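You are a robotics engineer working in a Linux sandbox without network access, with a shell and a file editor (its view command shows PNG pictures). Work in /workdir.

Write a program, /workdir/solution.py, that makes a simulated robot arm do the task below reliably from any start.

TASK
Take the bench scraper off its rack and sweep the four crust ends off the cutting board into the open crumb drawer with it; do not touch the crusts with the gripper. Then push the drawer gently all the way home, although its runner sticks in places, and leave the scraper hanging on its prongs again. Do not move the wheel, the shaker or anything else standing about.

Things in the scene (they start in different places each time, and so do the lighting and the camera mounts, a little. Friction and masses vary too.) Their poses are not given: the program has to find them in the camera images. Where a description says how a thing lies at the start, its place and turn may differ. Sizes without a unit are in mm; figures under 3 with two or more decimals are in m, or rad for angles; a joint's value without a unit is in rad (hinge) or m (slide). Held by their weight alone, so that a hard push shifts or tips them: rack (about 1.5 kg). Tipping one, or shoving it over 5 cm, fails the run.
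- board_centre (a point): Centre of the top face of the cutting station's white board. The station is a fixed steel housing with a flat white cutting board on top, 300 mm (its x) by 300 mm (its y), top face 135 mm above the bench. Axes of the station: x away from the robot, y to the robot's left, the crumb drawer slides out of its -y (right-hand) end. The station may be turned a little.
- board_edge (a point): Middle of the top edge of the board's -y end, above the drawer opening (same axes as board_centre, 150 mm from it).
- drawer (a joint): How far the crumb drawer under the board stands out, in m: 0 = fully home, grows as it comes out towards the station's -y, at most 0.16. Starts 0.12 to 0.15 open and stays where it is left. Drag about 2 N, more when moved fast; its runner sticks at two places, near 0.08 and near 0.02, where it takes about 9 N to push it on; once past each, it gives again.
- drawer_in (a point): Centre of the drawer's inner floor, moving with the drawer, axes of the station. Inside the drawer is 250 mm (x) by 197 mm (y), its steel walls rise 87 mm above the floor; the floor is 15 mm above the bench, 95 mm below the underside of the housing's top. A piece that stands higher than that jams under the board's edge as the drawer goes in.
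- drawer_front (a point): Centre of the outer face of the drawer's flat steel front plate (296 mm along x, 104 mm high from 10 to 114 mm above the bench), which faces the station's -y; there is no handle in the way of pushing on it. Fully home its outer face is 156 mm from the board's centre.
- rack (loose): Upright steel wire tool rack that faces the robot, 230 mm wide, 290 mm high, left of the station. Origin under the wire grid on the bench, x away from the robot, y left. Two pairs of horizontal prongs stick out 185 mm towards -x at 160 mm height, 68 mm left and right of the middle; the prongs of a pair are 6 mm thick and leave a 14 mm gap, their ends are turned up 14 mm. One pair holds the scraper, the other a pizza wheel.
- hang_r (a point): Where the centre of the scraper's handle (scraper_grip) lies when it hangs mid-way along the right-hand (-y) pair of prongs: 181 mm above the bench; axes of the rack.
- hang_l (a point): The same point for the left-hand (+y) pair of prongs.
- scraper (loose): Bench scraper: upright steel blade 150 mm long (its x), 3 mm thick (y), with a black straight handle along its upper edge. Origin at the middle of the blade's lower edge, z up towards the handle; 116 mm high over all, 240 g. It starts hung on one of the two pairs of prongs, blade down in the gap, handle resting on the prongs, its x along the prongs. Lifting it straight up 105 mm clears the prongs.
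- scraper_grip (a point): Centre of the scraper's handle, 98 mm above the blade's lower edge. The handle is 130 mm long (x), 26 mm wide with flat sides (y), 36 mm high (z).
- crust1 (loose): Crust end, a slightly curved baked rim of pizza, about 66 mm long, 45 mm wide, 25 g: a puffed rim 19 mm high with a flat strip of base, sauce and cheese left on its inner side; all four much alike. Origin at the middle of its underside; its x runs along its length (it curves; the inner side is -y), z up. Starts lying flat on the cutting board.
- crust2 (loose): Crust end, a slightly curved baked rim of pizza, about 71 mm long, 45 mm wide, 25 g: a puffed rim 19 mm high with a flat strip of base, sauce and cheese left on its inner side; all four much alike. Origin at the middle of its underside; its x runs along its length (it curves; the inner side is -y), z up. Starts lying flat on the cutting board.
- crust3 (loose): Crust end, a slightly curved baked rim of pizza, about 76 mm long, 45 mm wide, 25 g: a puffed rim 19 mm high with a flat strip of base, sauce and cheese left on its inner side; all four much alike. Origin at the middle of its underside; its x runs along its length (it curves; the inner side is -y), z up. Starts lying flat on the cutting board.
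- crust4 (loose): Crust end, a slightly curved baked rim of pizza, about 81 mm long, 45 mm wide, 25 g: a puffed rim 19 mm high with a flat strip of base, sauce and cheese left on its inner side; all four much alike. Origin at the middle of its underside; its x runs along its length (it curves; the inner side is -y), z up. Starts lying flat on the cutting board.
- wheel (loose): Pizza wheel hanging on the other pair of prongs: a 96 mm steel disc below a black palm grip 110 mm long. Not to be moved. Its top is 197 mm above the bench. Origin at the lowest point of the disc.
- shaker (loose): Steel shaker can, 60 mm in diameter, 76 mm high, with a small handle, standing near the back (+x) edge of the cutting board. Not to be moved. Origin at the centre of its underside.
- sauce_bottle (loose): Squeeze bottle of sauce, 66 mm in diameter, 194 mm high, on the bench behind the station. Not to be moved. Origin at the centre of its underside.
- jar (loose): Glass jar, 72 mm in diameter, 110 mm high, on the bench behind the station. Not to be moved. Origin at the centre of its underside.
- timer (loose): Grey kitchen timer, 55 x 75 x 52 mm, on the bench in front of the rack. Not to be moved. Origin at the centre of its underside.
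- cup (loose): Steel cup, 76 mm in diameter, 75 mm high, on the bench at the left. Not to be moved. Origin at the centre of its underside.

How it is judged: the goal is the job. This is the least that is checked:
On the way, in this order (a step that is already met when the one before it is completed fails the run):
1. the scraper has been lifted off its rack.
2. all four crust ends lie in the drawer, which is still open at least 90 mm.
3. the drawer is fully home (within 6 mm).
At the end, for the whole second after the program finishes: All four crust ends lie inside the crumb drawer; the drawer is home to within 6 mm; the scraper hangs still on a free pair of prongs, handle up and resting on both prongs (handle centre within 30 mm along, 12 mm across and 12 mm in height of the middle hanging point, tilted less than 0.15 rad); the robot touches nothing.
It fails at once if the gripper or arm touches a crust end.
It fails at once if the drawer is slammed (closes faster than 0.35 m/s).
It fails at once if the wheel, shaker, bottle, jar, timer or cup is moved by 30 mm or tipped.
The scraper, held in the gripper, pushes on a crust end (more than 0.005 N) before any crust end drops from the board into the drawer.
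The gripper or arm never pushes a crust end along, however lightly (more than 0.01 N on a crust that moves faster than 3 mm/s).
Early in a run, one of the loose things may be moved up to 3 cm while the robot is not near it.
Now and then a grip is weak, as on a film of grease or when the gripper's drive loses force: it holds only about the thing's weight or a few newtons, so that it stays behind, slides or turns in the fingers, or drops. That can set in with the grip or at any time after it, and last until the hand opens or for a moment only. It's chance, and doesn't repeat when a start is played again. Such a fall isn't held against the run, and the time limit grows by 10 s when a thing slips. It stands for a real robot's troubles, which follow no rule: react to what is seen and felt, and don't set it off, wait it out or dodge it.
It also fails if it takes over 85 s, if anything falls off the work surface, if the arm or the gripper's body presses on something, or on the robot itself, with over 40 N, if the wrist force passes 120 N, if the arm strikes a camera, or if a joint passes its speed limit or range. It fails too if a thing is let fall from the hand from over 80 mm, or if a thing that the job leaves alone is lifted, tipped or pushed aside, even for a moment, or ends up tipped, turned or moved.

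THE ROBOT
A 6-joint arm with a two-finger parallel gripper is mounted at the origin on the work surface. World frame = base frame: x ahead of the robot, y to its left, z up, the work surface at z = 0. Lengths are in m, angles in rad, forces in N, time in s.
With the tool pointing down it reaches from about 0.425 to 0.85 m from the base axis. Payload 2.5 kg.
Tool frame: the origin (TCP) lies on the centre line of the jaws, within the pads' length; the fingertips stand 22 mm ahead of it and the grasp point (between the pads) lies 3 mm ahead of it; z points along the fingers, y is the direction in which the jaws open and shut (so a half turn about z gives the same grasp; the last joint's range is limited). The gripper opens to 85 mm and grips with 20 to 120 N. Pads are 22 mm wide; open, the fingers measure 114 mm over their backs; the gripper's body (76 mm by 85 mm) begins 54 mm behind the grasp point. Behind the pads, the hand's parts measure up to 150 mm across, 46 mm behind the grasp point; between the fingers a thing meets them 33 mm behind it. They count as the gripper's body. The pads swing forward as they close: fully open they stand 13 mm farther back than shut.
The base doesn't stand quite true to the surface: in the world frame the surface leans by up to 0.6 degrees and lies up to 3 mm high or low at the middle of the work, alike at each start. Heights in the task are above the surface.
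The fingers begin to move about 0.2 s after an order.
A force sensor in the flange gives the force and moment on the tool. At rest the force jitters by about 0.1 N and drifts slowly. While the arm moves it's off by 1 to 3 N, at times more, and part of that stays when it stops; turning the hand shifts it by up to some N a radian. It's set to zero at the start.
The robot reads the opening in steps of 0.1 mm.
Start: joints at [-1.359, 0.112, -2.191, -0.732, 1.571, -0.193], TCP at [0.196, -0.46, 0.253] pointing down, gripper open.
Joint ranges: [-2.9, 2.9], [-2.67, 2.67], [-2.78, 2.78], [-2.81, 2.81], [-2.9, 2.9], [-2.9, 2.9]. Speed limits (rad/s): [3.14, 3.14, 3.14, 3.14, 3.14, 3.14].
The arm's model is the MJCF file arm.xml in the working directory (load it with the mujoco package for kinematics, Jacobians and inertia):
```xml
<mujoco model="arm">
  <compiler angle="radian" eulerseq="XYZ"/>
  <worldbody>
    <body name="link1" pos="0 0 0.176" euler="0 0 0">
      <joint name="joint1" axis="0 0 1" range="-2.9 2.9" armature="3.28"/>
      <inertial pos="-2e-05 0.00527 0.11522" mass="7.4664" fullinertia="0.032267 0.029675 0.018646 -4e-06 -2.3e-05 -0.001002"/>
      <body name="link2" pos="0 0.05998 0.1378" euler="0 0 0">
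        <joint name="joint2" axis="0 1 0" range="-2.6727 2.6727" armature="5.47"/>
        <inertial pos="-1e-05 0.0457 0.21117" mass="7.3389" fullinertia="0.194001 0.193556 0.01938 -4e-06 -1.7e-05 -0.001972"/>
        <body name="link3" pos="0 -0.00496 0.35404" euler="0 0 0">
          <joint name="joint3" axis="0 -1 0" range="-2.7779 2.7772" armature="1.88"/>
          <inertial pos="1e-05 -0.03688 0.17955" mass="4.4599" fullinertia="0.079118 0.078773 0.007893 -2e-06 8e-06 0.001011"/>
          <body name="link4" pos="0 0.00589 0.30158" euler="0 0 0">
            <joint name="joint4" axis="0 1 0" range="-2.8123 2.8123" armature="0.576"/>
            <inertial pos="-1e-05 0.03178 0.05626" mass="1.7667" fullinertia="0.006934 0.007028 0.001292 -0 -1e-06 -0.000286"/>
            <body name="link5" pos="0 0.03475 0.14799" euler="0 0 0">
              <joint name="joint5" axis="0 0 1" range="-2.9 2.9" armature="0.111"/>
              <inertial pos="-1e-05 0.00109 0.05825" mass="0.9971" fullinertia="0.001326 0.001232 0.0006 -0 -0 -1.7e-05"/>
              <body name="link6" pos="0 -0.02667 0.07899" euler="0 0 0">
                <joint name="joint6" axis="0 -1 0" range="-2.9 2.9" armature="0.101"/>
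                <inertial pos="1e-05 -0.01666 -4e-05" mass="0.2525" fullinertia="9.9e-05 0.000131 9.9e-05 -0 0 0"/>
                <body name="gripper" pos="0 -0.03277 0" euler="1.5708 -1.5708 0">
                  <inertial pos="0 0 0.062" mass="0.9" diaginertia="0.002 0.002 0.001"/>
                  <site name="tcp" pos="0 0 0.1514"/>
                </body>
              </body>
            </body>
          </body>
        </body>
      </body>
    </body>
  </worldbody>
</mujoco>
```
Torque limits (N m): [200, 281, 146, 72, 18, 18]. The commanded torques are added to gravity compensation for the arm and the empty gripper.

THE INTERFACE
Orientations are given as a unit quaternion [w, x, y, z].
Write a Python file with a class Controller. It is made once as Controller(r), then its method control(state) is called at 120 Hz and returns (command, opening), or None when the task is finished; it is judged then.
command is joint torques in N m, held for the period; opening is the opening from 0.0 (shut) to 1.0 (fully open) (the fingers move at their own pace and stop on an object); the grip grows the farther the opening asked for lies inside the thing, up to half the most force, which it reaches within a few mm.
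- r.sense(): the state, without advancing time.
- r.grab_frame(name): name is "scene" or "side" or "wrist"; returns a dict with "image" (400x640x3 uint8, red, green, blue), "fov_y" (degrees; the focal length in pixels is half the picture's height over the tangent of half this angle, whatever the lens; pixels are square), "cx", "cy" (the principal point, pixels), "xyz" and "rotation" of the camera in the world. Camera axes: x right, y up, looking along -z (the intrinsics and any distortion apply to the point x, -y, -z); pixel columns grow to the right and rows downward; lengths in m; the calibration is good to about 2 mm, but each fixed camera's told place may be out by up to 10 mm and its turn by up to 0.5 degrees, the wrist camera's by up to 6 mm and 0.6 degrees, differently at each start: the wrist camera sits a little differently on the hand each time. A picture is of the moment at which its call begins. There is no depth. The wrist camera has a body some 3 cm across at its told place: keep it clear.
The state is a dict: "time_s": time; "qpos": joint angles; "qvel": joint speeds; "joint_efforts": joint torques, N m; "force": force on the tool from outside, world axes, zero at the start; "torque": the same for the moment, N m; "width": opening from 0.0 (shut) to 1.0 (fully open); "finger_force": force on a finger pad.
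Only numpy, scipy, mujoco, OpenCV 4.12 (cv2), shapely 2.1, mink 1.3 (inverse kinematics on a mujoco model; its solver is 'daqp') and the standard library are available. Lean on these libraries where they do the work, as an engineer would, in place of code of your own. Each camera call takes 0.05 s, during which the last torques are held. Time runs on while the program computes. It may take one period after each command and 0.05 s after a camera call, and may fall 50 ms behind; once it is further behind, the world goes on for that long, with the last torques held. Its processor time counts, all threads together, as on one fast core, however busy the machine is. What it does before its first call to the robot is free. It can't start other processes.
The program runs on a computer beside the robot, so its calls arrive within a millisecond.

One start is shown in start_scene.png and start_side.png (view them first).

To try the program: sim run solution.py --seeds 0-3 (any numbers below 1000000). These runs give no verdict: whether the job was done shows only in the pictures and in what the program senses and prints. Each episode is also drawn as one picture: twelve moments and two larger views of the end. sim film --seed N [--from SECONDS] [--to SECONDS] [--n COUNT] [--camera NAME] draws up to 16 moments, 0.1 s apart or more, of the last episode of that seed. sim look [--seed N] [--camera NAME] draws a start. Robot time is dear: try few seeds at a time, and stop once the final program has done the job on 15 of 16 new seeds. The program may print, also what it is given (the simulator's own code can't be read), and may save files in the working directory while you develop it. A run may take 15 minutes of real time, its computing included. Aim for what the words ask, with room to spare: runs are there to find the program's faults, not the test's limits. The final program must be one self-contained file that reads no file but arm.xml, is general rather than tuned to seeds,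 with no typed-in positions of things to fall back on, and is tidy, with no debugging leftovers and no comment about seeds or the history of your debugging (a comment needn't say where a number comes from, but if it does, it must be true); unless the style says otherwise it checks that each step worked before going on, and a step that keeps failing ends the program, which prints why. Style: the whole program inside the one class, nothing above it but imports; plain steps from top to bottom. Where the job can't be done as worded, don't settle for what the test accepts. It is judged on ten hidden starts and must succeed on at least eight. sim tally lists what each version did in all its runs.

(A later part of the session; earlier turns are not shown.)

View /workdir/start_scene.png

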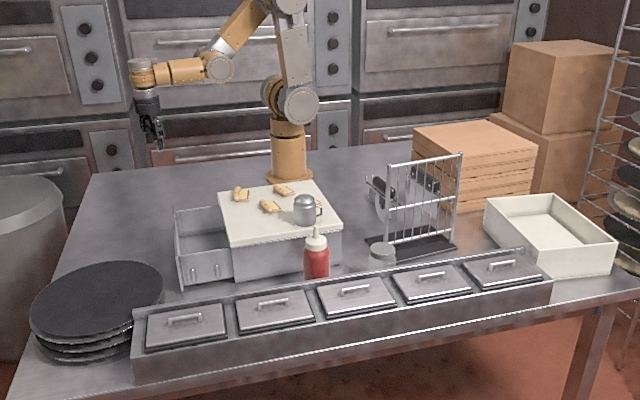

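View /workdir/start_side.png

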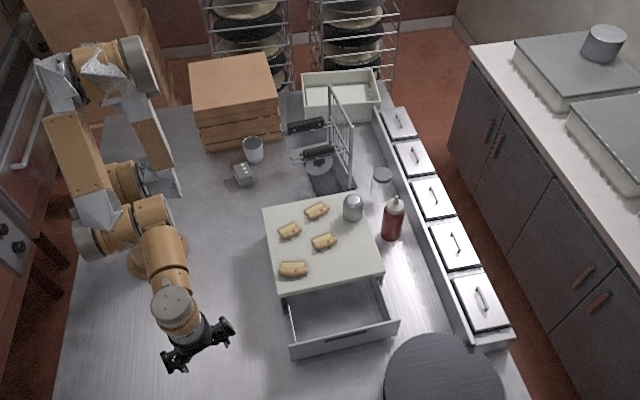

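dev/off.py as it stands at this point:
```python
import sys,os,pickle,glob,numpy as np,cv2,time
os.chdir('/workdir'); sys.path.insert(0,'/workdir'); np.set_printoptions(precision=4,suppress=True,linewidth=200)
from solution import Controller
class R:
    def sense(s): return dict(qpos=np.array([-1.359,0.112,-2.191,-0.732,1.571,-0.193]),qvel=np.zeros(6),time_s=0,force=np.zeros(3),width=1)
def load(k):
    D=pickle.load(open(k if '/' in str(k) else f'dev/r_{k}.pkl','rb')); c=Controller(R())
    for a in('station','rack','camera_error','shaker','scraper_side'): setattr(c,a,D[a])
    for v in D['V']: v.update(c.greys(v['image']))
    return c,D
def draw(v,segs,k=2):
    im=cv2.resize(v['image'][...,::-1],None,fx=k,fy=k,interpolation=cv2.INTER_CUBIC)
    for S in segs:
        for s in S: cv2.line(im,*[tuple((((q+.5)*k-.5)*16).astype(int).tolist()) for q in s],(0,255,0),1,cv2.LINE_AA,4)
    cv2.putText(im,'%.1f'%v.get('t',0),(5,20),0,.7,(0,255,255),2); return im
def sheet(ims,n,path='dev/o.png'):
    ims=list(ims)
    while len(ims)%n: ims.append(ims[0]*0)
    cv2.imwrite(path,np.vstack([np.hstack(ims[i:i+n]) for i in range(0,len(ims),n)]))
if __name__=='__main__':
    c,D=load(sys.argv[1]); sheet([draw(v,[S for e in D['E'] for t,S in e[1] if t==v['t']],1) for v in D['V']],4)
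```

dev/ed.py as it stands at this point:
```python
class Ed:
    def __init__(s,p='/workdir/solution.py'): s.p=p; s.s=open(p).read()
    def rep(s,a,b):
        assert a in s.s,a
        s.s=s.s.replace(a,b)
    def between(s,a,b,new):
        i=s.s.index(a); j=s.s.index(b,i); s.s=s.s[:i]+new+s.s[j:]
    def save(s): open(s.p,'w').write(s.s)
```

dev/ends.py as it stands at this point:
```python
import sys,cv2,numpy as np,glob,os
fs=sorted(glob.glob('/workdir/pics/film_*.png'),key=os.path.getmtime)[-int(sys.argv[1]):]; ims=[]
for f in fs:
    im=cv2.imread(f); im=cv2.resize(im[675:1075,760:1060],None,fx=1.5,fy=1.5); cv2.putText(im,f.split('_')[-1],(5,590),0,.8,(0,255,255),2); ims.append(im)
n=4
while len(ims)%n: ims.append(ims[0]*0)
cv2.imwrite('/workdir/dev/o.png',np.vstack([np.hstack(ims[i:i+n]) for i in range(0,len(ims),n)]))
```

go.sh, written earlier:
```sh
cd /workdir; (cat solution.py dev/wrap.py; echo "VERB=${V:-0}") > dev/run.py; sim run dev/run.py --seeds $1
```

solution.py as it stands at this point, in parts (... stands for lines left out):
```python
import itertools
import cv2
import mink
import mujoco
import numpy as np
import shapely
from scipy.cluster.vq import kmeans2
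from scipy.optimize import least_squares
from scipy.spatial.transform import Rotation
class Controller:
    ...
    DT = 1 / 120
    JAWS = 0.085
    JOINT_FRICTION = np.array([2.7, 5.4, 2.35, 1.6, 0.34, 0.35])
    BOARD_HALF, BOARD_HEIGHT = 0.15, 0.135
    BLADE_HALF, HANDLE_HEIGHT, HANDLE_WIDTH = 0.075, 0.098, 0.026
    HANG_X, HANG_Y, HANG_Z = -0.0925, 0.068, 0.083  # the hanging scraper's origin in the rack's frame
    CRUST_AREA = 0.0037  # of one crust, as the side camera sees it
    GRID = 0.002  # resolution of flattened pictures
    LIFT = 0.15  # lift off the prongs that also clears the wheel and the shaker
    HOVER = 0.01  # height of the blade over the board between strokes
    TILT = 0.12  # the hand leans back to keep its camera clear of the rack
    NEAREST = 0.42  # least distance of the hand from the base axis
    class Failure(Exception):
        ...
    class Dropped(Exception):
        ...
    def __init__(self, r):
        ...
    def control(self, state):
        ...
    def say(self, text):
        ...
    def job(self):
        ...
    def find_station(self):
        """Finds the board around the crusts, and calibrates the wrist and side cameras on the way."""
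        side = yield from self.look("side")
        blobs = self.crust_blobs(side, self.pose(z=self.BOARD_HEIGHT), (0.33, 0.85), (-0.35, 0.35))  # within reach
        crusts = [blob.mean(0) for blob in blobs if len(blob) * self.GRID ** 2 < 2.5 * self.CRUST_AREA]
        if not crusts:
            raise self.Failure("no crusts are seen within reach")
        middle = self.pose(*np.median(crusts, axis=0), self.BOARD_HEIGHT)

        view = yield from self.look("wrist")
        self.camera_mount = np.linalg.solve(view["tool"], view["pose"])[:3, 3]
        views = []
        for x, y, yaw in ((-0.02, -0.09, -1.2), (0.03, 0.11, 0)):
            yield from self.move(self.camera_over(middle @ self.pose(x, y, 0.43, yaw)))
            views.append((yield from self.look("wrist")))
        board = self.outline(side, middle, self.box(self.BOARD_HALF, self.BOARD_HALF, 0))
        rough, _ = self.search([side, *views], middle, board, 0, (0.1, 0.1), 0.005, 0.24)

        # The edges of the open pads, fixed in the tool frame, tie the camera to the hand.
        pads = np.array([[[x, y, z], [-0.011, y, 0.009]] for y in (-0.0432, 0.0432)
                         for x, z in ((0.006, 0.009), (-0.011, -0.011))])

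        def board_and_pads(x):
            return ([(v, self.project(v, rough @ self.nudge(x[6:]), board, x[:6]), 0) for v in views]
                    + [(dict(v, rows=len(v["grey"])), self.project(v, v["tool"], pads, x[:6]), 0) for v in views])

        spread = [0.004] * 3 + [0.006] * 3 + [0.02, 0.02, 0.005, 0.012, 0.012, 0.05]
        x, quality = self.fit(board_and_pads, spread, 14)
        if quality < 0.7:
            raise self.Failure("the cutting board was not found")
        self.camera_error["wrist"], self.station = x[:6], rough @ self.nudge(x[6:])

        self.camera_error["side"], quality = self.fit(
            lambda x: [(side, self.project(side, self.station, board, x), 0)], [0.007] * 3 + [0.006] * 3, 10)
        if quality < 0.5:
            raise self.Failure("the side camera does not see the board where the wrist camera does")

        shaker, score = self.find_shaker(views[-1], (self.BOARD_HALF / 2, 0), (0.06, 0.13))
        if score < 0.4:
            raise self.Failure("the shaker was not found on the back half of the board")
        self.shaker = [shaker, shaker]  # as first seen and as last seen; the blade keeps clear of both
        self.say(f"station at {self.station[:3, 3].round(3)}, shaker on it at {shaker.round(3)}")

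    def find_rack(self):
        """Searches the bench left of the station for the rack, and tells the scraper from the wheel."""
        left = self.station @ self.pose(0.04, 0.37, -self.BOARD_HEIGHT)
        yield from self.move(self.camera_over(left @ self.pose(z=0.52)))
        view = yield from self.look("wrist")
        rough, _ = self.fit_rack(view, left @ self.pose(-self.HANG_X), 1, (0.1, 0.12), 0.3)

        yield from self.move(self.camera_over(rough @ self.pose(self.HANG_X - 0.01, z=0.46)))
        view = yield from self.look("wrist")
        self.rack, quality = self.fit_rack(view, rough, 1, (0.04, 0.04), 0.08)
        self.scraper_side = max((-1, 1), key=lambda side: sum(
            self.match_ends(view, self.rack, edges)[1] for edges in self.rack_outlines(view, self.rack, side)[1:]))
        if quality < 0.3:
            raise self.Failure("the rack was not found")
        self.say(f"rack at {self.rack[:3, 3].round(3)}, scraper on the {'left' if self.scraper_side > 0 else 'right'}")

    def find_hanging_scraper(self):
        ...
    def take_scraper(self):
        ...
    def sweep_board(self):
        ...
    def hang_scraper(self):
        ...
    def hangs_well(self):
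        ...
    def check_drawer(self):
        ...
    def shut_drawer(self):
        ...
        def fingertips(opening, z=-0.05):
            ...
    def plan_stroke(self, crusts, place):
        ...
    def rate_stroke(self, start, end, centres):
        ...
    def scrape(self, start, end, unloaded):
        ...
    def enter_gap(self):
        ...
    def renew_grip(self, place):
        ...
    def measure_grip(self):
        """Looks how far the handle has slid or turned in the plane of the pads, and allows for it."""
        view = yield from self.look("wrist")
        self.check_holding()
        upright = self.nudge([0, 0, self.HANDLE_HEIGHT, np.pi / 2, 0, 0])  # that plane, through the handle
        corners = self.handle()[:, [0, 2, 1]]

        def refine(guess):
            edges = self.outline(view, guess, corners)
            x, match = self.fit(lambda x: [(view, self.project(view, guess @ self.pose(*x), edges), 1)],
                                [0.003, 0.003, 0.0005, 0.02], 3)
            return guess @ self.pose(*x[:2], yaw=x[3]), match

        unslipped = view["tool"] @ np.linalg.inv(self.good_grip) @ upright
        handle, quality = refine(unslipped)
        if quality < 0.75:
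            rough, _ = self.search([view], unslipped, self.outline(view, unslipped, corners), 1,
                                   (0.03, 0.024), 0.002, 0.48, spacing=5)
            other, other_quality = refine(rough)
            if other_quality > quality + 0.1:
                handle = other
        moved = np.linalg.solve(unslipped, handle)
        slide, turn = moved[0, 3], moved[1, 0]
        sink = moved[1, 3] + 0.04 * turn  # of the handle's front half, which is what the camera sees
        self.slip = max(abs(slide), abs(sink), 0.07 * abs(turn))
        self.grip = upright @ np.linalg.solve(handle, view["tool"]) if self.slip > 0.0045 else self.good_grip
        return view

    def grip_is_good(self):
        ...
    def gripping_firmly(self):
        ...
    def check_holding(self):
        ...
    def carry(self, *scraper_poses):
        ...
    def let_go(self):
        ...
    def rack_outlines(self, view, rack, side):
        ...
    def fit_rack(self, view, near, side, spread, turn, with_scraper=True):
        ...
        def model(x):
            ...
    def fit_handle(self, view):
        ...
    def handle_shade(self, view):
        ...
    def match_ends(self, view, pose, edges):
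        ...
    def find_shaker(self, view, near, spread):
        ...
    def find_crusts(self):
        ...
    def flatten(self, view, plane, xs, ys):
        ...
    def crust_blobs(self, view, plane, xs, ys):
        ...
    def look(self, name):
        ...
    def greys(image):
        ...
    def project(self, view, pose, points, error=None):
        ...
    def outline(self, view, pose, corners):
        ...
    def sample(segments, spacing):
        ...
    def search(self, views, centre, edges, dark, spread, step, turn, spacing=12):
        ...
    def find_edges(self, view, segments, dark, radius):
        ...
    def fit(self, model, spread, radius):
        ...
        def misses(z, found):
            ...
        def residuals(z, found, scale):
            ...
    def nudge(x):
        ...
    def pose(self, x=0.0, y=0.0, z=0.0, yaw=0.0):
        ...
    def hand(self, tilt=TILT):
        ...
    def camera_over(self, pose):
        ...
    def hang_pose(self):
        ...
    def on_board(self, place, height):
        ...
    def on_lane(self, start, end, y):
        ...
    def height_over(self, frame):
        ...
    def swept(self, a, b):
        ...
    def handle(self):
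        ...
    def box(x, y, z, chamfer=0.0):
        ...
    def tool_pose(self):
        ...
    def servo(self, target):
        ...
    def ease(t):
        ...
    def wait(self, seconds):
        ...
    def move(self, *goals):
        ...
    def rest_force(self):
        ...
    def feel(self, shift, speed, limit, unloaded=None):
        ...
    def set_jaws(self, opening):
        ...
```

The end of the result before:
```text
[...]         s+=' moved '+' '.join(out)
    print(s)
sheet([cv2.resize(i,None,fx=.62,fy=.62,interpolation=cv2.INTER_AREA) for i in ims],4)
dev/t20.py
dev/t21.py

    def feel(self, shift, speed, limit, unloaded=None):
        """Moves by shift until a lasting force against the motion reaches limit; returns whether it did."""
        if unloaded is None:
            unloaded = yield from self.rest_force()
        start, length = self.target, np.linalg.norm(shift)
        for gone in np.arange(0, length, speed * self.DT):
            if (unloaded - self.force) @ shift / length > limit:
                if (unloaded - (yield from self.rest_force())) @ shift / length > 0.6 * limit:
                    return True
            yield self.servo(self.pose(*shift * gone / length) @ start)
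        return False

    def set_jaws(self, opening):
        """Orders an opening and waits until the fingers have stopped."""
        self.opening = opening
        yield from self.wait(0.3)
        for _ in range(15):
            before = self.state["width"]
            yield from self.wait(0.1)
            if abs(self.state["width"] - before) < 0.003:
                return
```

```bash
cd /workdir; cat > dev/t22.py <<'E'
from off import *
c,D=load(73268); v0=D['V'][0]; c.camera_error['side']=np.zeros(6); M=[];M2=[]
for f in sorted(glob.glob('dev/side/*.png')):
    v=dict(v0,image=cv2.imread(f)[...,::-1].copy()); b=c.crust_blobs(v,c.pose(z=.135),(.33,.85),(-.35,.35))
    P=np.array([x.mean(0) for x in b if len(x)*4e-6<2.5*.0037]); m=np.median(P,0); M.append(m)
    k=np.linalg.norm(P-m,axis=1)<.15; M2.append(np.r_[P[k].mean(0),k.sum(),len(P)])
M=np.array(M);M2=np.array(M2)
print(M.min(0),M.max(0),M2.min(0),M2.max(0),abs(M-M2[:,:2]).max(0), np.bincount(M2[:,2].astype(int)),np.bincount(M2[:,3].astype(int)))
for p in sorted(glob.glob('dev/r_*.pkl'),key=os.path.getmtime):
    c,D=load(p); side=D['V'][0]; c.camera_error['side']=np.zeros(6)
    b=c.crust_blobs(side,c.pose(z=.135),(.33,.85),(-.35,.35)); P=np.array([x.mean(0) for x in b if len(x)*4e-6<2.5*.0037]); m=np.median(P,0);k=np.linalg.norm(P-m,axis=1)<.15
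    c.camera_error=D['camera_error']
    s=f'{p} {c.station[:2,3].round(3)} {(m-c.station[:2,3]).round(3)} {(P[k].mean(0)-c.station[:2,3]).round(3)} |'
    # in-hand
    L=D['L']
    for v in D['V']:
        if v['name']!='wrist': continue
        i=np.searchsorted(L[:,0],v['t']); w=L[min(i,len(L)-1),19]
        if abs(w*.085-.026)<.004:
            def look(n): 
                return v
                yield
            c.look=look; c.state['width']=w
            try: next(c.measure_grip())
            except StopIteration: pass
            s+=' %.1f'%(c.slip*1e3)
    print(s)
E
python dev/t22.py
```

```text
[ 0.4225 -0.145 ] [0.5379 0.0331] [ 0.4537 -0.1429  2.      2.    ] [0.5404 0.0134 4.     6.    ] [0.0539 0.0575] [  0   0   1   0 100] [ 0  0  1  0 68 31  1]
dev/r_29672.pkl [ 0.53  -0.088] [-0.099  0.054] [-0.048  0.016] |
dev/r_98821.pkl [ 0.548 -0.111] [-0.042  0.011] [-0.046  0.015] |
dev/r_472.pkl [ 0.534 -0.117] [-0.046  0.024] [-0.042  0.02 ] | 4.9 1.5 1.5 3.8 0.4
dev/r_96323.pkl [ 0.522 -0.113] [-0.036  0.002] [-0.035  0.   ] | 2.9 5.8 6.4 0.5
dev/r_94880.pkl [ 0.519 -0.114] [-0.077  0.035] [-0.028  0.006] | 5.0 3.3 3.5 2.3
dev/r_68723.pkl [ 0.503 -0.145] [-0.062  0.055] [-0.025  0.023] | 4.6 3.0 3.3 2.2
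dev/r_4850.pkl [ 0.547 -0.09 ] [-0.089  0.079] [-0.043  0.023] | 3.4 1.8 0.9 0.8 1.4
dev/r_84554.pkl [ 0.541 -0.099] [-0.084  0.076] [-0.036  0.021] | 16.7 3.1 2.6 3.1 0.3
dev/r_22836.pkl [ 0.542 -0.088] [-0.084  0.051] [-0.044  0.02 ] | 2.3 1.3 1.2 2.2
dev/r_49897.pkl [ 0.55  -0.114] [-0.041  0.017] [-0.04   0.014] | 4.6 1.2 1.1 1.4 1.4
dev/r_32731.pkl [ 0.543 -0.105] [-0.041 -0.004] [-0.045 -0.001] | 4.4 1.3 1.2 1.3
dev/r_4095.pkl [ 0.522 -0.08 ] [-0.078  0.046] [-0.042  0.023] | 3.2 0.6 10.7 3.3 2.8 3.4
dev/r_73268.pkl [ 0.559 -0.065] [-0.068 -0.005] [-0.066 -0.002] | 0.5 10.7 19.0 5.8 4.5 5.0 5.0
dev/r_59181.pkl [ 0.503 -0.144] [-0.024  0.019] [-0.027  0.015] | 1.2 0.8 0.5 1.2
dev/r_31700.pkl [ 0.509 -0.07 ] [-0.078  0.056] [-0.043  0.031] | 4.2 0.7 0.4 1.5
dev/r_87768.pkl [ 0.534 -0.109] [-0.081  0.048] [-0.043  0.012] | 2.3 0.9 0.7 1.3
```

```bash
cd /workdir; cat > dev/t23.py <<'E'
from off import *
ims=[]
for p in sorted(glob.glob('dev/r_*.pkl'),key=os.path.getmtime)[2:]:
    c,D=load(p); L=D['L']
    for mode in ('matt','grey'):
      s=f'{p[6:-4]:6} {mode}'
      for v in D['V']:
        if v['name']!='wrist': continue
        i=np.searchsorted(L[:,0],v['t']); w=L[min(i,len(L)-1),19]
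        if abs(w*.085-.026)<.004:
            v=dict(v,matt=v[mode])
            up=c.nudge([0,0,.098,np.pi/2,0,0]); cs=c.handle()[:,[0,2,1]]; g=v['tool']@np.linalg.inv(c.good_grip)@up
            e=c.outline(v,g,cs); x,q=c.fit(lambda x:[(v,c.project(v,g@c.pose(*x),e),1)],[.003,.003,.0005,.02],3)
            s+=' | %4.1f %4.1f %4.1f q%.2f'%(x[0]*1e3,(x[1]+.04*x[3])*1e3,70*x[3],q)
      print(s)
E
python dev/t23.py
```

```text
472    matt | -1.6 -4.9 -0.9 q0.80 | -1.0 -1.5 -0.7 q0.89 | -1.5  0.2 -0.8 q0.92 |  3.8 -1.4  0.5 q0.93 |  0.4 -0.1 -0.2 q0.48
472    grey | -1.2 -2.6 -0.7 q0.89 | -1.0 -1.2 -0.6 q0.95 | -1.6  0.4 -0.7 q0.92 | -0.6 -1.3 -0.4 q0.77 |  2.4 -0.8 -0.7 q0.71
96323  matt | -0.6 -2.9 -1.0 q0.87 | -0.5 -5.8 -0.6 q0.87 | -0.4 -6.4 -0.8 q0.94 |  0.2  0.5 -0.4 q0.89
96323  grey | -0.4 -1.8 -0.5 q0.96 | -0.4 -5.7 -0.5 q0.91 | -0.4 -6.3 -0.7 q0.96 |  0.3  0.5 -0.4 q0.93
94880  matt | -0.6 -5.0 -0.5 q0.77 | -0.2 -3.3 -0.1 q0.91 | -0.2 -3.5 -0.3 q0.95 | -0.6 -2.3  0.2 q0.38
94880  grey | -0.4 -2.9 -0.5 q0.96 | -0.2 -2.9 -0.1 q0.95 | -0.3 -3.0 -0.2 q0.95 | -0.5 -2.6 -0.0 q0.89
68723  matt | -1.4 -4.6 -0.8 q0.53 | -0.9 -3.0 -1.2 q0.87 | -1.0 -3.3 -1.2 q0.94 | -2.0 -2.2 -0.6 q0.47
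68723  grey | -0.9 -3.3 -0.9 q0.96 | -0.9 -2.6 -1.1 q0.94 | -0.9 -2.7 -1.2 q0.94 | -1.0 -2.4 -0.9 q0.96
4850   matt | -1.8 -3.4 -0.1 q0.46 |  1.8 -1.6  0.2 q0.51 | -0.9  0.5 -0.0 q0.91 | -0.8  0.3  0.1 q0.95 | -0.4 -1.4 -0.2 q0.64
4850   grey | -1.4 -5.4 -0.4 q0.91 | -1.2 -2.5 -0.2 q0.93 | -1.0  0.6 -0.0 q0.96 | -0.8  0.3  0.1 q0.95 | -1.1 -1.0 -0.1 q0.91
84554  matt | -0.0 -1.1 -0.2 q0.30 |  0.4 -1.6 -0.3 q0.53 | -2.3  2.6 -0.5 q0.94 | -2.2  3.1 -0.4 q0.87 |  0.3 -0.0 -0.2 q0.36
84554  grey | -0.0 -0.4  0.0 q0.47 |  0.3  0.8  0.0 q0.56 | -2.3  2.8 -0.6 q0.95 | -2.2  3.2 -0.4 q0.89 |  0.6  1.5 -0.4 q0.55
22836  matt | -2.0 -2.3 -0.6 q0.78 | -1.3 -1.0 -0.2 q0.91 | -1.2  0.3 -0.5 q0.93 | -2.2  1.1 -0.2 q0.64
22836  grey | -1.5 -0.6 -0.3 q0.93 | -1.3  0.0 -0.3 q0.95 | -1.3  0.5 -0.6 q0.96 | -1.5  0.4 -0.3 q0.85
49897  matt | -1.1 -4.6 -0.9 q0.77 | -0.7 -1.2 -0.3 q0.95 | -0.5 -1.1 -0.2 q0.96 | -0.5 -1.4 -0.2 q0.96 | -1.0 -1.4 -0.3 q0.77
49897  grey | -0.7 -2.9 -0.7 q0.96 | -0.6 -1.2 -0.3 q0.96 | -0.5 -1.1 -0.2 q0.96 | -0.4 -1.5 -0.1 q0.96 | -0.7 -1.6 -0.3 q0.95
32731  matt | -1.3 -4.4 -0.8 q0.56 | -0.8 -1.3 -0.7 q0.94 | -0.7 -1.2 -0.5 q0.93 | -1.3 -0.9  0.0 q0.58
32731  grey | -0.9 -3.6 -0.7 q0.98 | -0.7 -1.3 -0.6 q0.94 | -0.7 -1.2 -0.4 q0.94 | -0.9 -1.9 -0.3 q0.93
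4095   matt | -0.5 -3.2 -0.4 q0.53 | -0.2 -0.6 -0.2 q0.92 | -0.4 -10.7 -1.2 q0.90 | -0.4 -3.3 -0.6 q0.84 | -0.4 -2.8 -0.1 q0.94 | -1.2 -3.4 -0.4 q0.58
4095   grey | -0.3 -2.9 -0.6 q0.98 | -0.1 -0.6 -0.1 q0.94 | -0.4 -10.5 -1.2 q0.95 | -0.4 -3.0 -0.6 q0.92 | -0.4 -2.8 -0.1 q0.95 | -0.7 -4.3 -0.9 q0.93
73268  matt | -0.5 -0.0 -0.1 q0.35 |  1.2  1.1  0.1 q0.36 |  1.0 -1.1 -0.2 q0.33 |  2.1 -0.7  0.0 q0.53 |  0.2  4.5  0.0 q0.42 |  0.2  5.0  0.3 q0.40 |  0.3  5.0  0.0 q0.45
73268  grey | -0.6  1.0  0.1 q0.39 |  0.2 -0.3 -0.2 q0.38 |  0.9 -1.3 -0.2 q0.38 |  2.1 -0.1 -0.0 q0.50 |  0.2  5.0 -0.1 q0.62 |  1.8  4.7  0.7 q0.73 |  0.1 -0.7 -0.5 q0.40
59181  matt | -1.2 -1.2 -0.2 q0.63 | -0.5  0.1 -0.8 q0.95 | -0.5 -0.2 -0.5 q0.89 | -1.2 -0.3 -0.3 q0.61
59181  grey | -0.7 -2.0 -0.5 q0.84 | -0.3  0.2 -0.2 q0.93 | -0.5 -0.1 -0.4 q0.87 | -0.7 -0.3 -0.3 q0.93
31700  matt | -0.9 -4.2 -0.8 q0.70 | -0.5 -0.7 -0.3 q0.88 | -0.4 -0.2  0.1 q0.95 | -1.5 -0.6 -0.5 q0.46
31700  grey | -0.6 -2.7 -0.4 q0.93 | -0.5 -0.3 -0.1 q0.95 | -0.4 -0.2  0.1 q0.93 | -0.8 -1.5 -0.8 q0.95
87768  matt |  1.4 -2.3 -0.4 q0.57 |  0.6 -0.9 -0.3 q0.67 | -0.2 -0.7 -0.1 q0.72 | -1.2 -1.3 -0.2 q0.58
87768  grey | -1.3 -0.0  0.1 q0.81 |  0.9 -0.6 -0.2 q0.67 | -0.4 -0.6 -0.1 q0.75 | -1.1 -0.7 -0.2 q0.74
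```

```bash
cd /workdir; cat > /tmp/e.py <<'E'
import sys; sys.path.insert(0,'dev')
from ed import Ed
e=Ed()
e.rep('''        crusts = [blob.mean(0) for blob in blobs if len(blob) * self.GRID ** 2 < 2.5 * self.CRUST_AREA]
        if not crusts:
            raise self.Failure("no crusts are seen within reach")
        middle = self.pose(*np.median(crusts, axis=0), self.BOARD_HEIGHT)
''','''        spots = np.array([blob.mean(0) for blob in blobs if len(blob) * self.GRID ** 2 < 2.5 * self.CRUST_AREA])
        if not len(spots):
            raise self.Failure("no crusts are seen within reach")
        distances = np.linalg.norm(spots - np.median(spots, axis=0), axis=1)
        crusts = spots[distances <= max(self.BOARD_HALF, distances.min())]  # without strays of the same colour
        middle = self.pose(*crusts.mean(0), self.BOARD_HEIGHT)
''')
e.rep('''        corners = self.handle()[:, [0, 2, 1]]

        def refine(guess):
            edges = self.outline(view, guess, corners)
            x, match = self.fit(lambda x: [(view, self.project(view, guess @ self.pose(*x), edges), 1)],
''','''        corners = self.handle()[:, [0, 2, 1]]
        sharp = dict(view, matt=view["grey"])  # from this near, thin bright strips are real edges

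        def refine(guess):
            edges = self.outline(view, guess, corners)
            x, match = self.fit(lambda x: [(sharp, self.project(view, guess @ self.pose(*x), edges), 1)],
''')
e.rep("self.search([view], unslipped,","self.search([sharp], unslipped,")
e.rep('''        if quality < 0.3:
            raise self.Failure("the rack''','''        if quality < 0.25:
            raise self.Failure("the rack''')
e.save()
E
python /tmp/e.py; python dev/t22.py | tail -14; V=1 bash dev/go.sh 1002,1007 2>&1 | grep -v drawn; python dev/ends.py 2
```

```text
dev/r_472.pkl [ 0.534 -0.117] [-0.046  0.024] [-0.042  0.02 ] | 2.6 1.2 1.6 1.3 2.4
dev/r_96323.pkl [ 0.522 -0.113] [-0.036  0.002] [-0.035  0.   ] | 1.8 5.7 6.3 0.5
dev/r_94880.pkl [ 0.519 -0.114] [-0.077  0.035] [-0.028  0.006] | 2.9 2.9 3.0 2.6
dev/r_68723.pkl [ 0.503 -0.145] [-0.062  0.055] [-0.025  0.023] | 3.3 2.6 2.7 2.4
dev/r_4850.pkl [ 0.547 -0.09 ] [-0.089  0.079] [-0.043  0.023] | 5.4 2.5 1.0 0.8 1.1
dev/r_84554.pkl [ 0.541 -0.099] [-0.084  0.076] [-0.036  0.021] | 14.0 2.9 2.8 3.2 3.0
dev/r_22836.pkl [ 0.542 -0.088] [-0.084  0.051] [-0.044  0.02 ] | 1.5 1.3 1.3 1.5
dev/r_49897.pkl [ 0.55  -0.114] [-0.041  0.017] [-0.04   0.014] | 2.9 1.2 1.1 1.5 1.6
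dev/r_32731.pkl [ 0.543 -0.105] [-0.041 -0.004] [-0.045 -0.001] | 3.6 1.3 1.2 1.9
dev/r_4095.pkl [ 0.522 -0.08 ] [-0.078  0.046] [-0.042  0.023] | 2.9 0.6 10.5 3.0 2.8 4.3
dev/r_73268.pkl [ 0.559 -0.065] [-0.068 -0.005] [-0.066 -0.002] | 13.4 10.9 18.5 5.7 5.0 4.7 0.7
dev/r_59181.pkl [ 0.503 -0.144] [-0.024  0.019] [-0.027  0.015] | 2.0 0.3 0.5 0.7
dev/r_31700.pkl [ 0.509 -0.07 ] [-0.078  0.056] [-0.043  0.031] | 2.7 0.5 0.4 1.5
dev/r_87768.pkl [ 0.534 -0.109] [-0.081  0.048] [-0.043  0.012] | 1.3 0.9 0.6 1.1
seed 1002: ran (47.8 s, 0.42 s of it while the program computed)
  peaks (forces smoothed over 0.04 s; joint_speed as a share of its limit): {'wrist_N': 20.17, 'joint_speed': 0.51}
  printed:
          blobs [(4.4, [449, -156]), (4.3, [544, -98]), (3.9, [446, -44]), (3.7, [533, 27]), (11.9, [404, 299])]
          fit t=3.9 q=0.86 cpu=0.05 [0.9, 0.1, -4.4, 10.4, -1.0, 1.6, -2.7, -1.7, -5.7, 5.8, -9.1, 17.8]
          fit t=3.9 q=0.90 cpu=0.01 [-3.5, 4.3, 4.0, 0.1, 1.0, -1.7]
      3.9 s  station at [ 0.525 -0.069  0.129], shaker on it at [ 0.111 -0.01 ]
          lean [9.1 5.8]
          fit t=5.8 q=0.42 cpu=0.02 [-0.1, -1.4, -33.0, 1.7, -0.5]
          fit t=7.2 q=0.55 cpu=0.03 [-4.0, 0.3, 1.8, 5.3, 3.8]
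      7.2 s  rack at [ 0.651  0.318 -0.002], scraper on the left
          fit t=8.3 q=0.50 cpu=0.02 [0.7, -1.1, -2.2, 2.3, -0.3]
          fit t=8.3 q=0.63 cpu=0.01 [0.2, -0.1, -0.3]
          fit t=11.3 q=0.96 cpu=0.01 [-0.6, -2.8, 0.3, 0.5]
     11.3 s  scraper in hand
          blobs [(4.0, [-79, -81]), (3.9, [16, -22]), (3.5, [-85, 32]), (3.3, [2, 104])]
     11.4 s  4 on the board; sweeping from [-0.045  0.142  0.   ] to [-0.025 -0.147  0.   ]
          fit t=14.4 q=0.95 cpu=0.00 [-0.5, -1.6, 0.1, 2.8]
          contact height [-0.0, -0.1, -0.2, -0.3, -0.4]
          fit t=21.6 q=0.95 cpu=0.01 [-0.5, -1.6, 0.2, 4.5]
          blobs []
     21.8 s  board clear
          fit t=24.3 q=0.88 cpu=0.01 [-0.6, -2.3, 0.3, 2.5]
          fit t=24.3 q=0.61 cpu=0.02 [-0.8, 0.0, 0.3, 2.0, 0.0]
          fit t=24.3 q=0.61 cpu=0.02 [0.2, 1.0, 0.2, 2.0, 0.0]
          fit t=31.8 q=0.47 cpu=0.02 [-0.0, -0.3, -2.4, 2.4, -0.1]
          fit t=31.8 q=0.63 cpu=0.01 [-0.1, 0.2, -0.7]
     31.8 s  the scraper hangs [-0.1  0.2] mm from the middle of its prongs
          blobs []
          blobs [(6.4, [-62, -241]), (2.7, [68, -233]), (2.4, [7, -221])]
     45.3 s  drawer home, its stop felt 0.0 mm from where it was expected
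     46.5 s  done
    saved 73268
seed 1007: ran (46.58 s, 0.4 s of it while the program computed)
  peaks (forces smoothed over 0.04 s; joint_speed as a share of its limit): {'wrist_N': 19.49, 'joint_speed': 0.51}
  printed:
          blobs [(3.5, [431, -174]), (3.8, [540, -127]), (3.8, [453, -61]), (4.2, [541, -25]), (4.4, [399, 324])]
          fit t=3.9 q=0.94 cpu=0.05 [2.7, -3.9, -0.3, -0.7, -4.3, 3.0, -2.3, 2.6, -5.3, 1.5, -2.0, 16.0]
          fit t=3.9 q=0.82 cpu=0.01 [1.1, 2.7, -1.8, 1.2, -3.8, -6.0]
      3.9 s  station at [ 0.534 -0.109  0.13 ], shaker on it at [0.107 0.098]
          lean [2.1 1.4]
          fit t=5.8 q=0.51 cpu=0.03 [-0.3, 5.8, 62.7, 4.8, 5.3]
          fit t=7.1 q=0.46 cpu=0.03 [0.3, -0.5, -0.7, -0.1, -0.9]
      7.1 s  rack at [ 0.679  0.258 -0.005], scraper on the right
          fit t=8.2 q=0.44 cpu=0.03 [0.3, 2.6, 9.5, 0.6, -2.8]
          fit t=8.2 q=0.51 cpu=0.01 [-0.3, 0.4, 2.5]
          fit t=11.2 q=0.95 cpu=0.01 [-0.2, -1.3, 0.4, -3.8]
     11.2 s  scraper in hand
          blobs [(3.4, [-94, -65]), (3.7, [13, -12]), (3.7, [-78, 49]), (4.0, [7, 91])]
     11.3 s  4 on the board; sweeping from [-0.04   0.132  0.   ] to [-0.04  -0.147  0.   ]
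          fit t=14.1 q=0.95 cpu=0.01 [0.0, -3.7, 0.2, -7.2]
          contact height [2.7, 2.5, 2.0, 1.4, 1.2]
          fit t=21.2 q=0.97 cpu=0.01 [-0.0, -3.7, 0.2, -5.6]
          blobs []
     21.4 s  board clear
          fit t=23.6 q=0.97 cpu=0.01 [-0.3, -3.8, 0.3, -7.0]
          fit t=23.6 q=0.39 cpu=0.02 [-1.3, -1.6, -3.9, 1.9, 0.0]
          fit t=23.6 q=0.47 cpu=0.02 [-0.3, 0.6, -5.2, 1.4, 0.0]
          fit t=30.8 q=0.39 cpu=0.02 [0.1, 1.3, 3.9, 1.5, 1.1]
          fit t=30.8 q=0.46 cpu=0.01 [0.6, 0.7, 2.8]
     30.8 s  the scraper hangs [ 1.1 -0.3] mm from the middle of its prongs
          blobs []
          blobs [(7.7, [-32, -229]), (2.8, [13, -180])]
     44.0 s  drawer home, its stop felt 0.4 mm from where it was expected
     45.3 s  done
    saved 87768
2 run
```

View /workdir/dev/o.png

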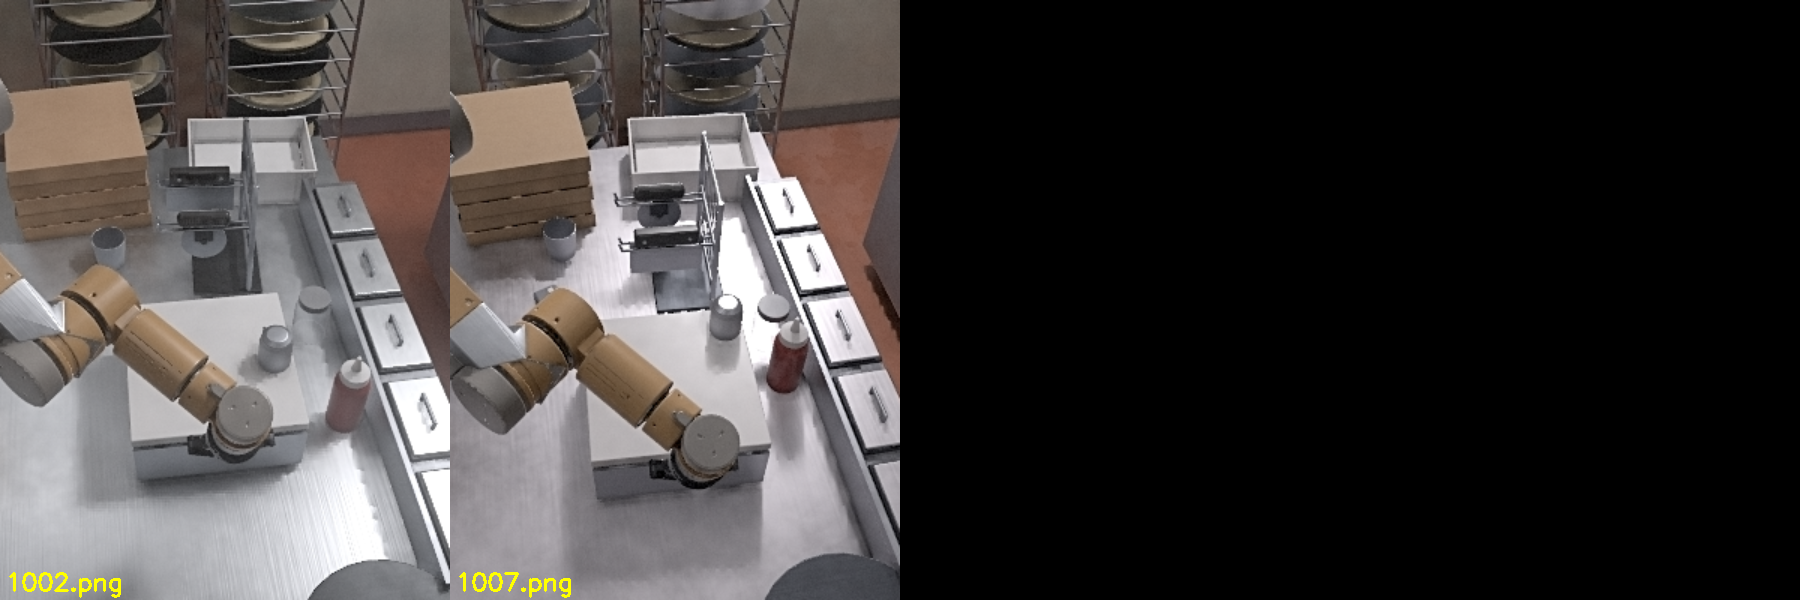

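```bash
cd /workdir; awk 'length>120' solution.py; md5sum solution.py; sim run solution.py --seeds 2000-2003 | grep -v drawn; python dev/ends.py 4
```

View /workdir/dev/o.png

```text
0fd018166af5027c87bd8af5d9d39d00  solution.py
seed 2000: ran (9.76 s, 0.47 s of it while the program computed)
  peaks (forces smoothed over 0.04 s; joint_speed as a share of its limit): {'wrist_N': 1.49, 'joint_speed': 0.39}
  printed:
      3.9 s  station at [ 0.534 -0.054  0.129], shaker on it at [ 0.115 -0.01 ]
      7.2 s  rack at [ 0.63   0.29  -0.004], scraper on the left
      8.4 s  giving up: the scraper is not on its prongs
seed 2001: ran (47.02 s, 0.49 s of it while the program computed)
  peaks (forces smoothed over 0.04 s; joint_speed as a share of its limit): {'wrist_N': 21.84, 'joint_speed': 0.53}
  printed:
      3.8 s  station at [ 0.518 -0.118  0.128], shaker on it at [0.107 0.046]
      7.1 s  rack at [ 0.649  0.265 -0.006], scraper on the right
     11.2 s  scraper in hand
     11.4 s  4 on the board; sweeping from [-0.03   0.132  0.   ] to [-0.03  -0.147  0.   ]
     21.5 s  board clear
     31.2 s  the scraper hangs [-0.6 -0.1] mm from the middle of its prongs
     44.5 s  drawer home, its stop felt 0.2 mm from where it was expected
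     45.7 s  done
seed 2002: ran (46.7 s, 0.47 s of it while the program computed)
  peaks (forces smoothed over 0.04 s; joint_speed as a share of its limit): {'wrist_N': 19.43, 'joint_speed': 0.5}
  printed:
      3.9 s  station at [ 0.562 -0.073  0.129], shaker on it at [ 0.109 -0.01 ]
      7.3 s  rack at [ 0.681  0.239 -0.002], scraper on the right
     11.4 s  scraper in hand
     11.6 s  4 on the board; sweeping from [-0.045  0.144  0.   ] to [-0.025 -0.147  0.   ]
     21.5 s  board clear
     30.9 s  the scraper hangs [ 0.4 -0. ] mm from the middle of its prongs
     44.2 s  drawer home, its stop felt 0.1 mm from where it was expected
     45.4 s  done
seed 2003: ran (46.97 s, 0.48 s of it while the program computed)
  peaks (forces smoothed over 0.04 s; joint_speed as a share of its limit): {'wrist_N': 18.81, 'joint_speed': 0.52}
  printed:
      3.9 s  station at [ 0.522 -0.04   0.13 ], shaker on it at [0.115 0.056]
      7.3 s  rack at [ 0.668  0.277 -0.004], scraper on the right
     11.4 s  scraper in hand
     11.5 s  4 on the board; sweeping from [-0.045  0.132  0.   ] to [-0.025 -0.147  0.   ]
     21.6 s  board clear
     31.2 s  the scraper hangs [ 0.6 -0.2] mm from the middle of its prongs
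     44.4 s  drawer home, its stop felt 0.5 mm from where it was expected
     45.7 s  done
4 run
```

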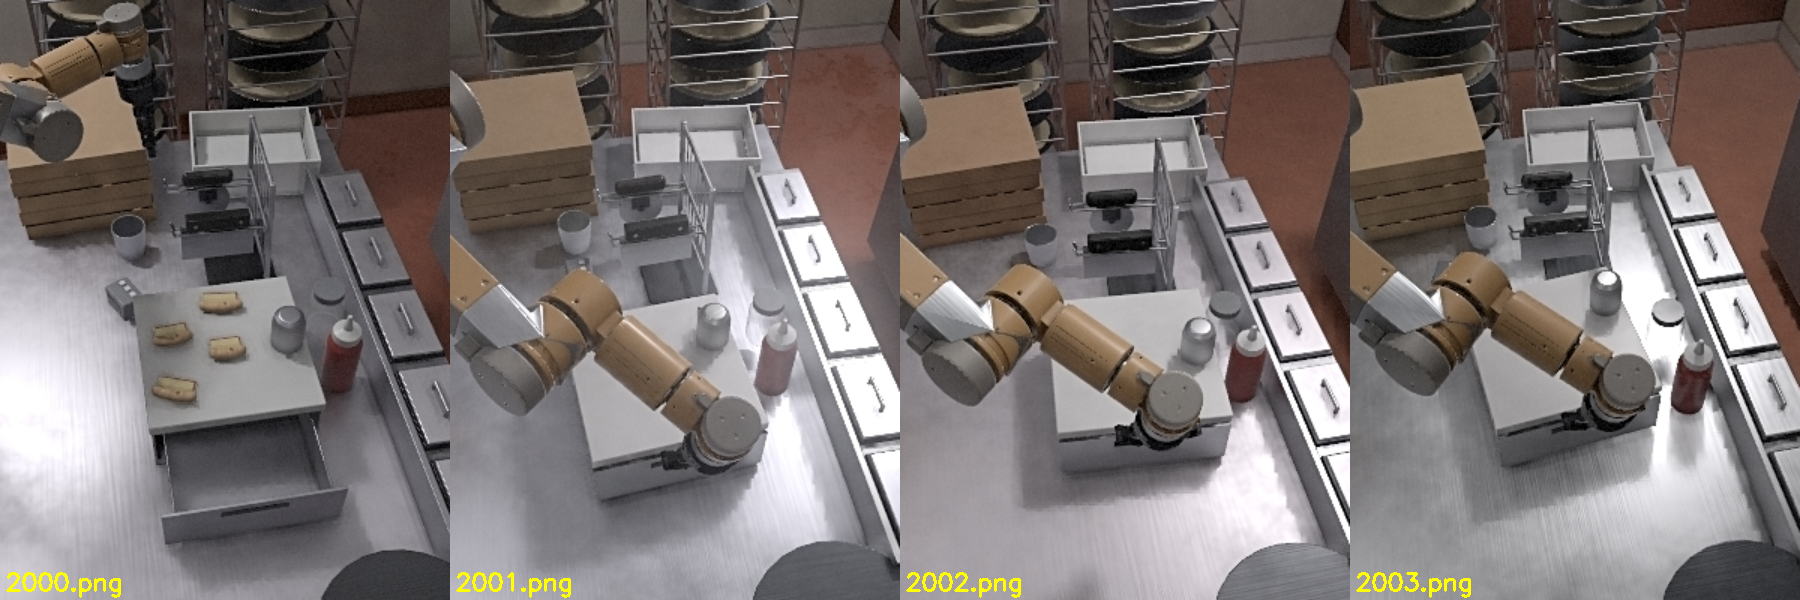

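```bash
cd /workdir; V=1 bash dev/go.sh 2000 | grep -v drawn; python dev/off.py $(ls -t dev/r_*.pkl | head -1)
```

View /workdir/dev/o.png

```text
seed 2000: ran (9.72 s, 0.42 s of it while the program computed)
  peaks (forces smoothed over 0.04 s; joint_speed as a share of its limit): {'wrist_N': 1.49, 'joint_speed': 0.39}
  printed:
          blobs [(4.2, [435, -137]), (3.8, [536, -62]), (4.0, [443, -16]), (4.7, [543, 48]), (7.0, [388, 317])]
          fit t=3.9 q=0.85 cpu=0.04 [2.7, 0.8, -1.4, -1.5, 3.1, -0.4, 0.2, -2.4, -5.5, 2.3, -10.0, -1.4]
          fit t=3.9 q=0.90 cpu=0.01 [0.5, 2.0, -5.9, -2.2, -2.7, -2.2]
      3.9 s  station at [ 0.534 -0.054  0.129], shaker on it at [ 0.115 -0.01 ]
          lean [10.   2.3]
          fit t=5.8 q=0.48 cpu=0.02 [1.6, -0.7, -11.7, 0.5, 2.4]
          fit t=7.2 q=0.26 cpu=0.03 [-0.2, 1.5, 19.4, -6.0, 7.0]
      7.2 s  rack at [ 0.63   0.289 -0.004], scraper on the left
          fit t=8.4 q=0.33 cpu=0.03 [0.6, 2.0, 12.8, -5.2, -1.5]
          fit t=8.4 q=0.38 cpu=0.00 [0.5, -0.0, -2.7]
      8.4 s  giving up: the scraper is not on its prongs
    saved 44008
1 run
```

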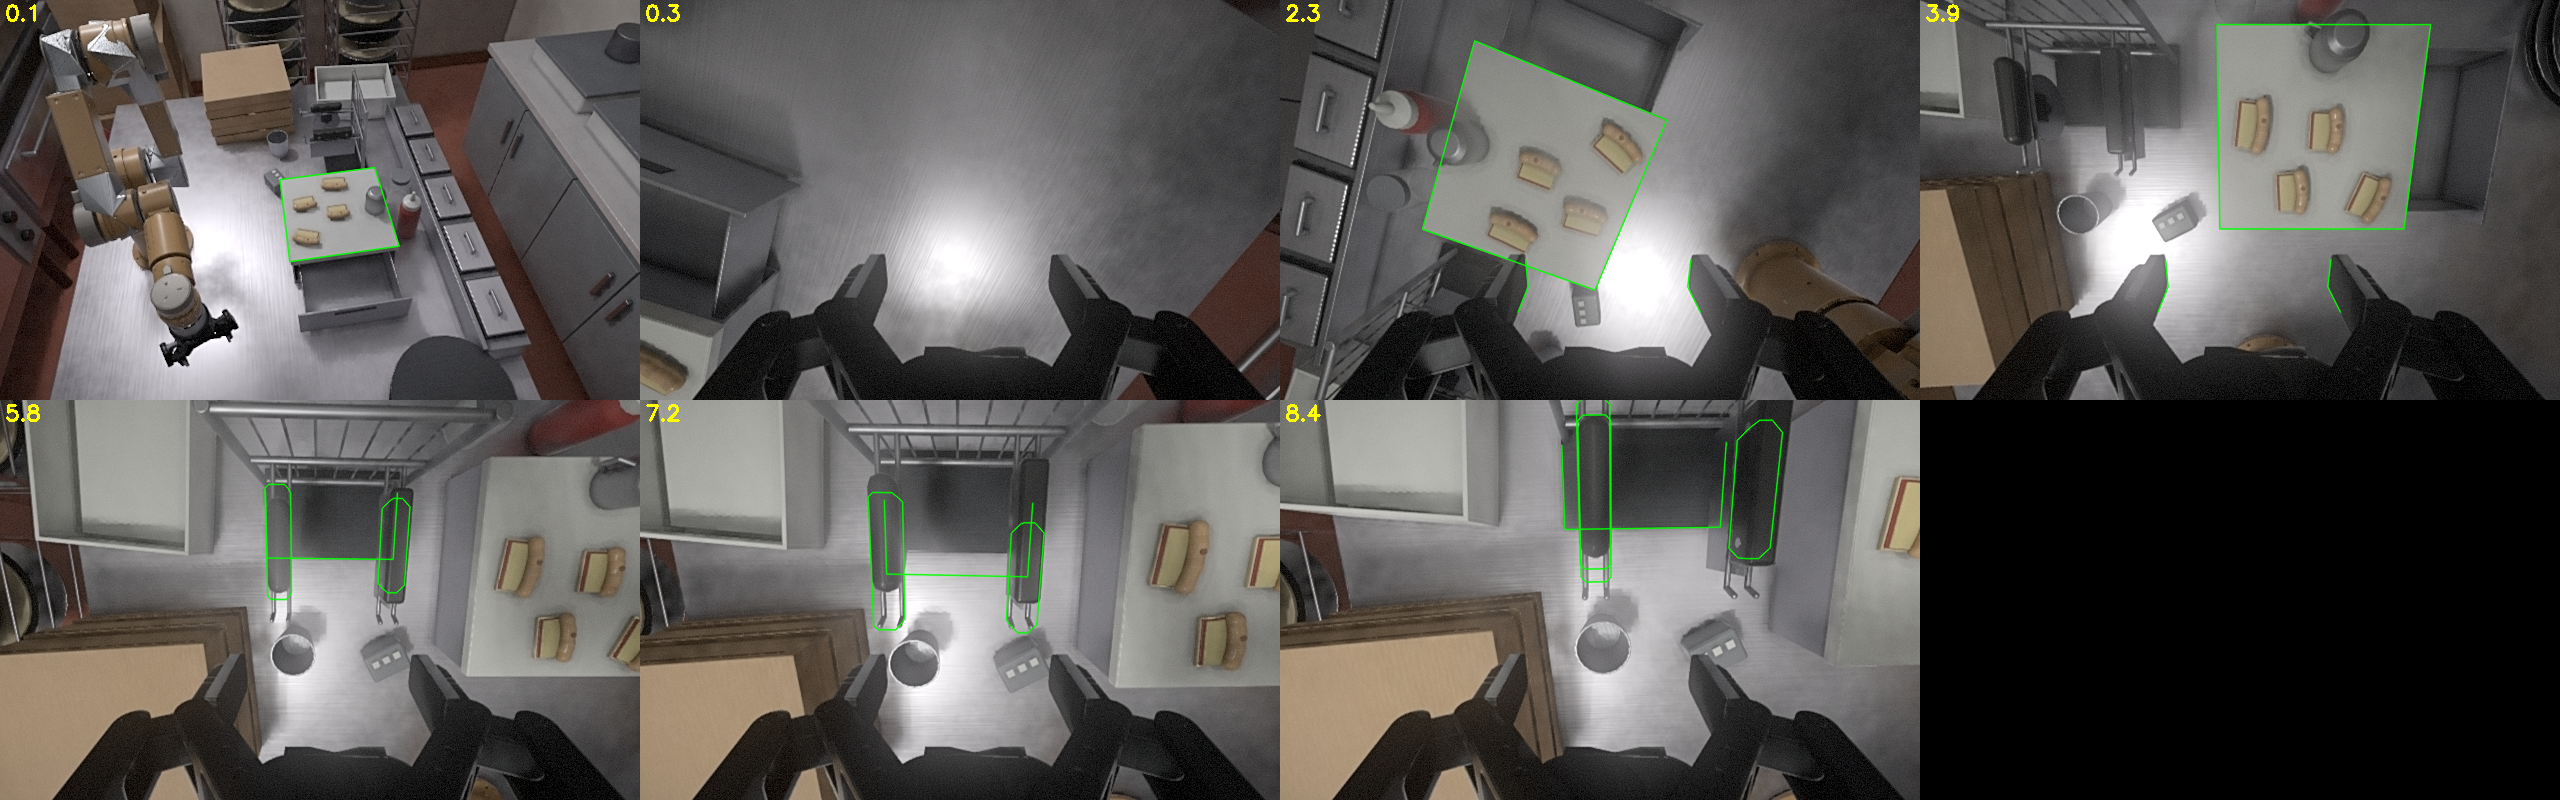

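```bash
cd /workdir; cat > dev/t24.py <<'E'
from off import *
import itertools
Ds=[]
for p in sorted(glob.glob('dev/r_*.pkl'),key=os.path.getmtime):
    c,D=load(p); V=[v for v in D['V'] if v['name']=='wrist']
    if '44008' in p: c.scraper_side=-1
    true=c.scraper_side
    r=c.rack
    for v in (V[3],V[4]): r,q=c.fit_rack(v,r,true,(.04,.04),.08)
    Ds.append((p,c,V,r))
    print(p,true,(np.linalg.solve(c.rack,r)[:2,3]*1e3).round(1),round(q,2))
# wheel size
for hx,hy,hz,ch in itertools.product((.054,.056),(.014,.015,.016,.017),(.017,),(.007,.009,.011)):
    Q=[]
    for p,c,V,r in Ds:
        for v in V[3:6]:
            pose=r@c.pose(c.HANG_X,-c.scraper_side*.068,.18); e=c.outline(v,pose,c.box(hx,hy,hz,ch))
            x,q=c.fit(lambda x:[(v,c.project(v,pose@c.pose(*x),e),1)],[.01,.004],7); Q.append(q)
    print(hx,hy,ch,np.mean(Q).round(3))
E
python dev/t24.py
```

```text
dev/r_29672.pkl -1 [-0.  -1.5] 0.51
dev/r_98821.pkl 1 [3.3 1.8] 0.54
dev/r_472.pkl 1 [ 0.  -0.6] 0.39
dev/r_96323.pkl -1 [ 0.5 -1. ] 0.52
dev/r_94880.pkl 1 [-0.2  1.3] 0.46
dev/r_68723.pkl 1 [0.1 1.6] 0.52
dev/r_4850.pkl -1 [ 0.2 -1.9] 0.55
dev/r_84554.pkl 1 [-0.1  3.4] 0.37
dev/r_22836.pkl 1 [-0.   2.5] 0.43
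dev/r_49897.pkl -1 [ 0.  -1.8] 0.52
dev/r_32731.pkl 1 [0.4 2.9] 0.55
dev/r_4095.pkl 1 [0.2 1.6] 0.52
dev/r_59181.pkl 1 [-0.4 -4.7] 0.52
dev/r_31700.pkl 1 [-0.2  0.7] 0.49
dev/r_73268.pkl 1 [-4.7  1.3] 0.55
dev/r_87768.pkl -1 [-0.5 -3. ] 0.52
dev/r_44008.pkl -1 [-0.6 -0.6] 0.4
0.054 0.014 0.007 0.495
0.054 0.014 0.009 0.526
0.054 0.014 0.011 0.49
0.054 0.015 0.007 0.475
0.054 0.015 0.009 0.473
0.054 0.015 0.011 0.488
0.054 0.016 0.007 0.457
0.054 0.016 0.009 0.486
0.054 0.016 0.011 0.443
0.054 0.017 0.007 0.444
0.054 0.017 0.009 0.448
0.054 0.017 0.011 0.449
0.056 0.014 0.007 0.476
0.056 0.014 0.009 0.494
0.056 0.014 0.011 0.498
0.056 0.015 0.007 0.467
0.056 0.015 0.009 0.439
0.056 0.015 0.011 0.48
0.056 0.016 0.007 0.444
0.056 0.016 0.009 0.463
0.056 0.016 0.011 0.443
0.056 0.017 0.007 0.433
0.056 0.017 0.009 0.428
0.056 0.017 0.011 0.459
```

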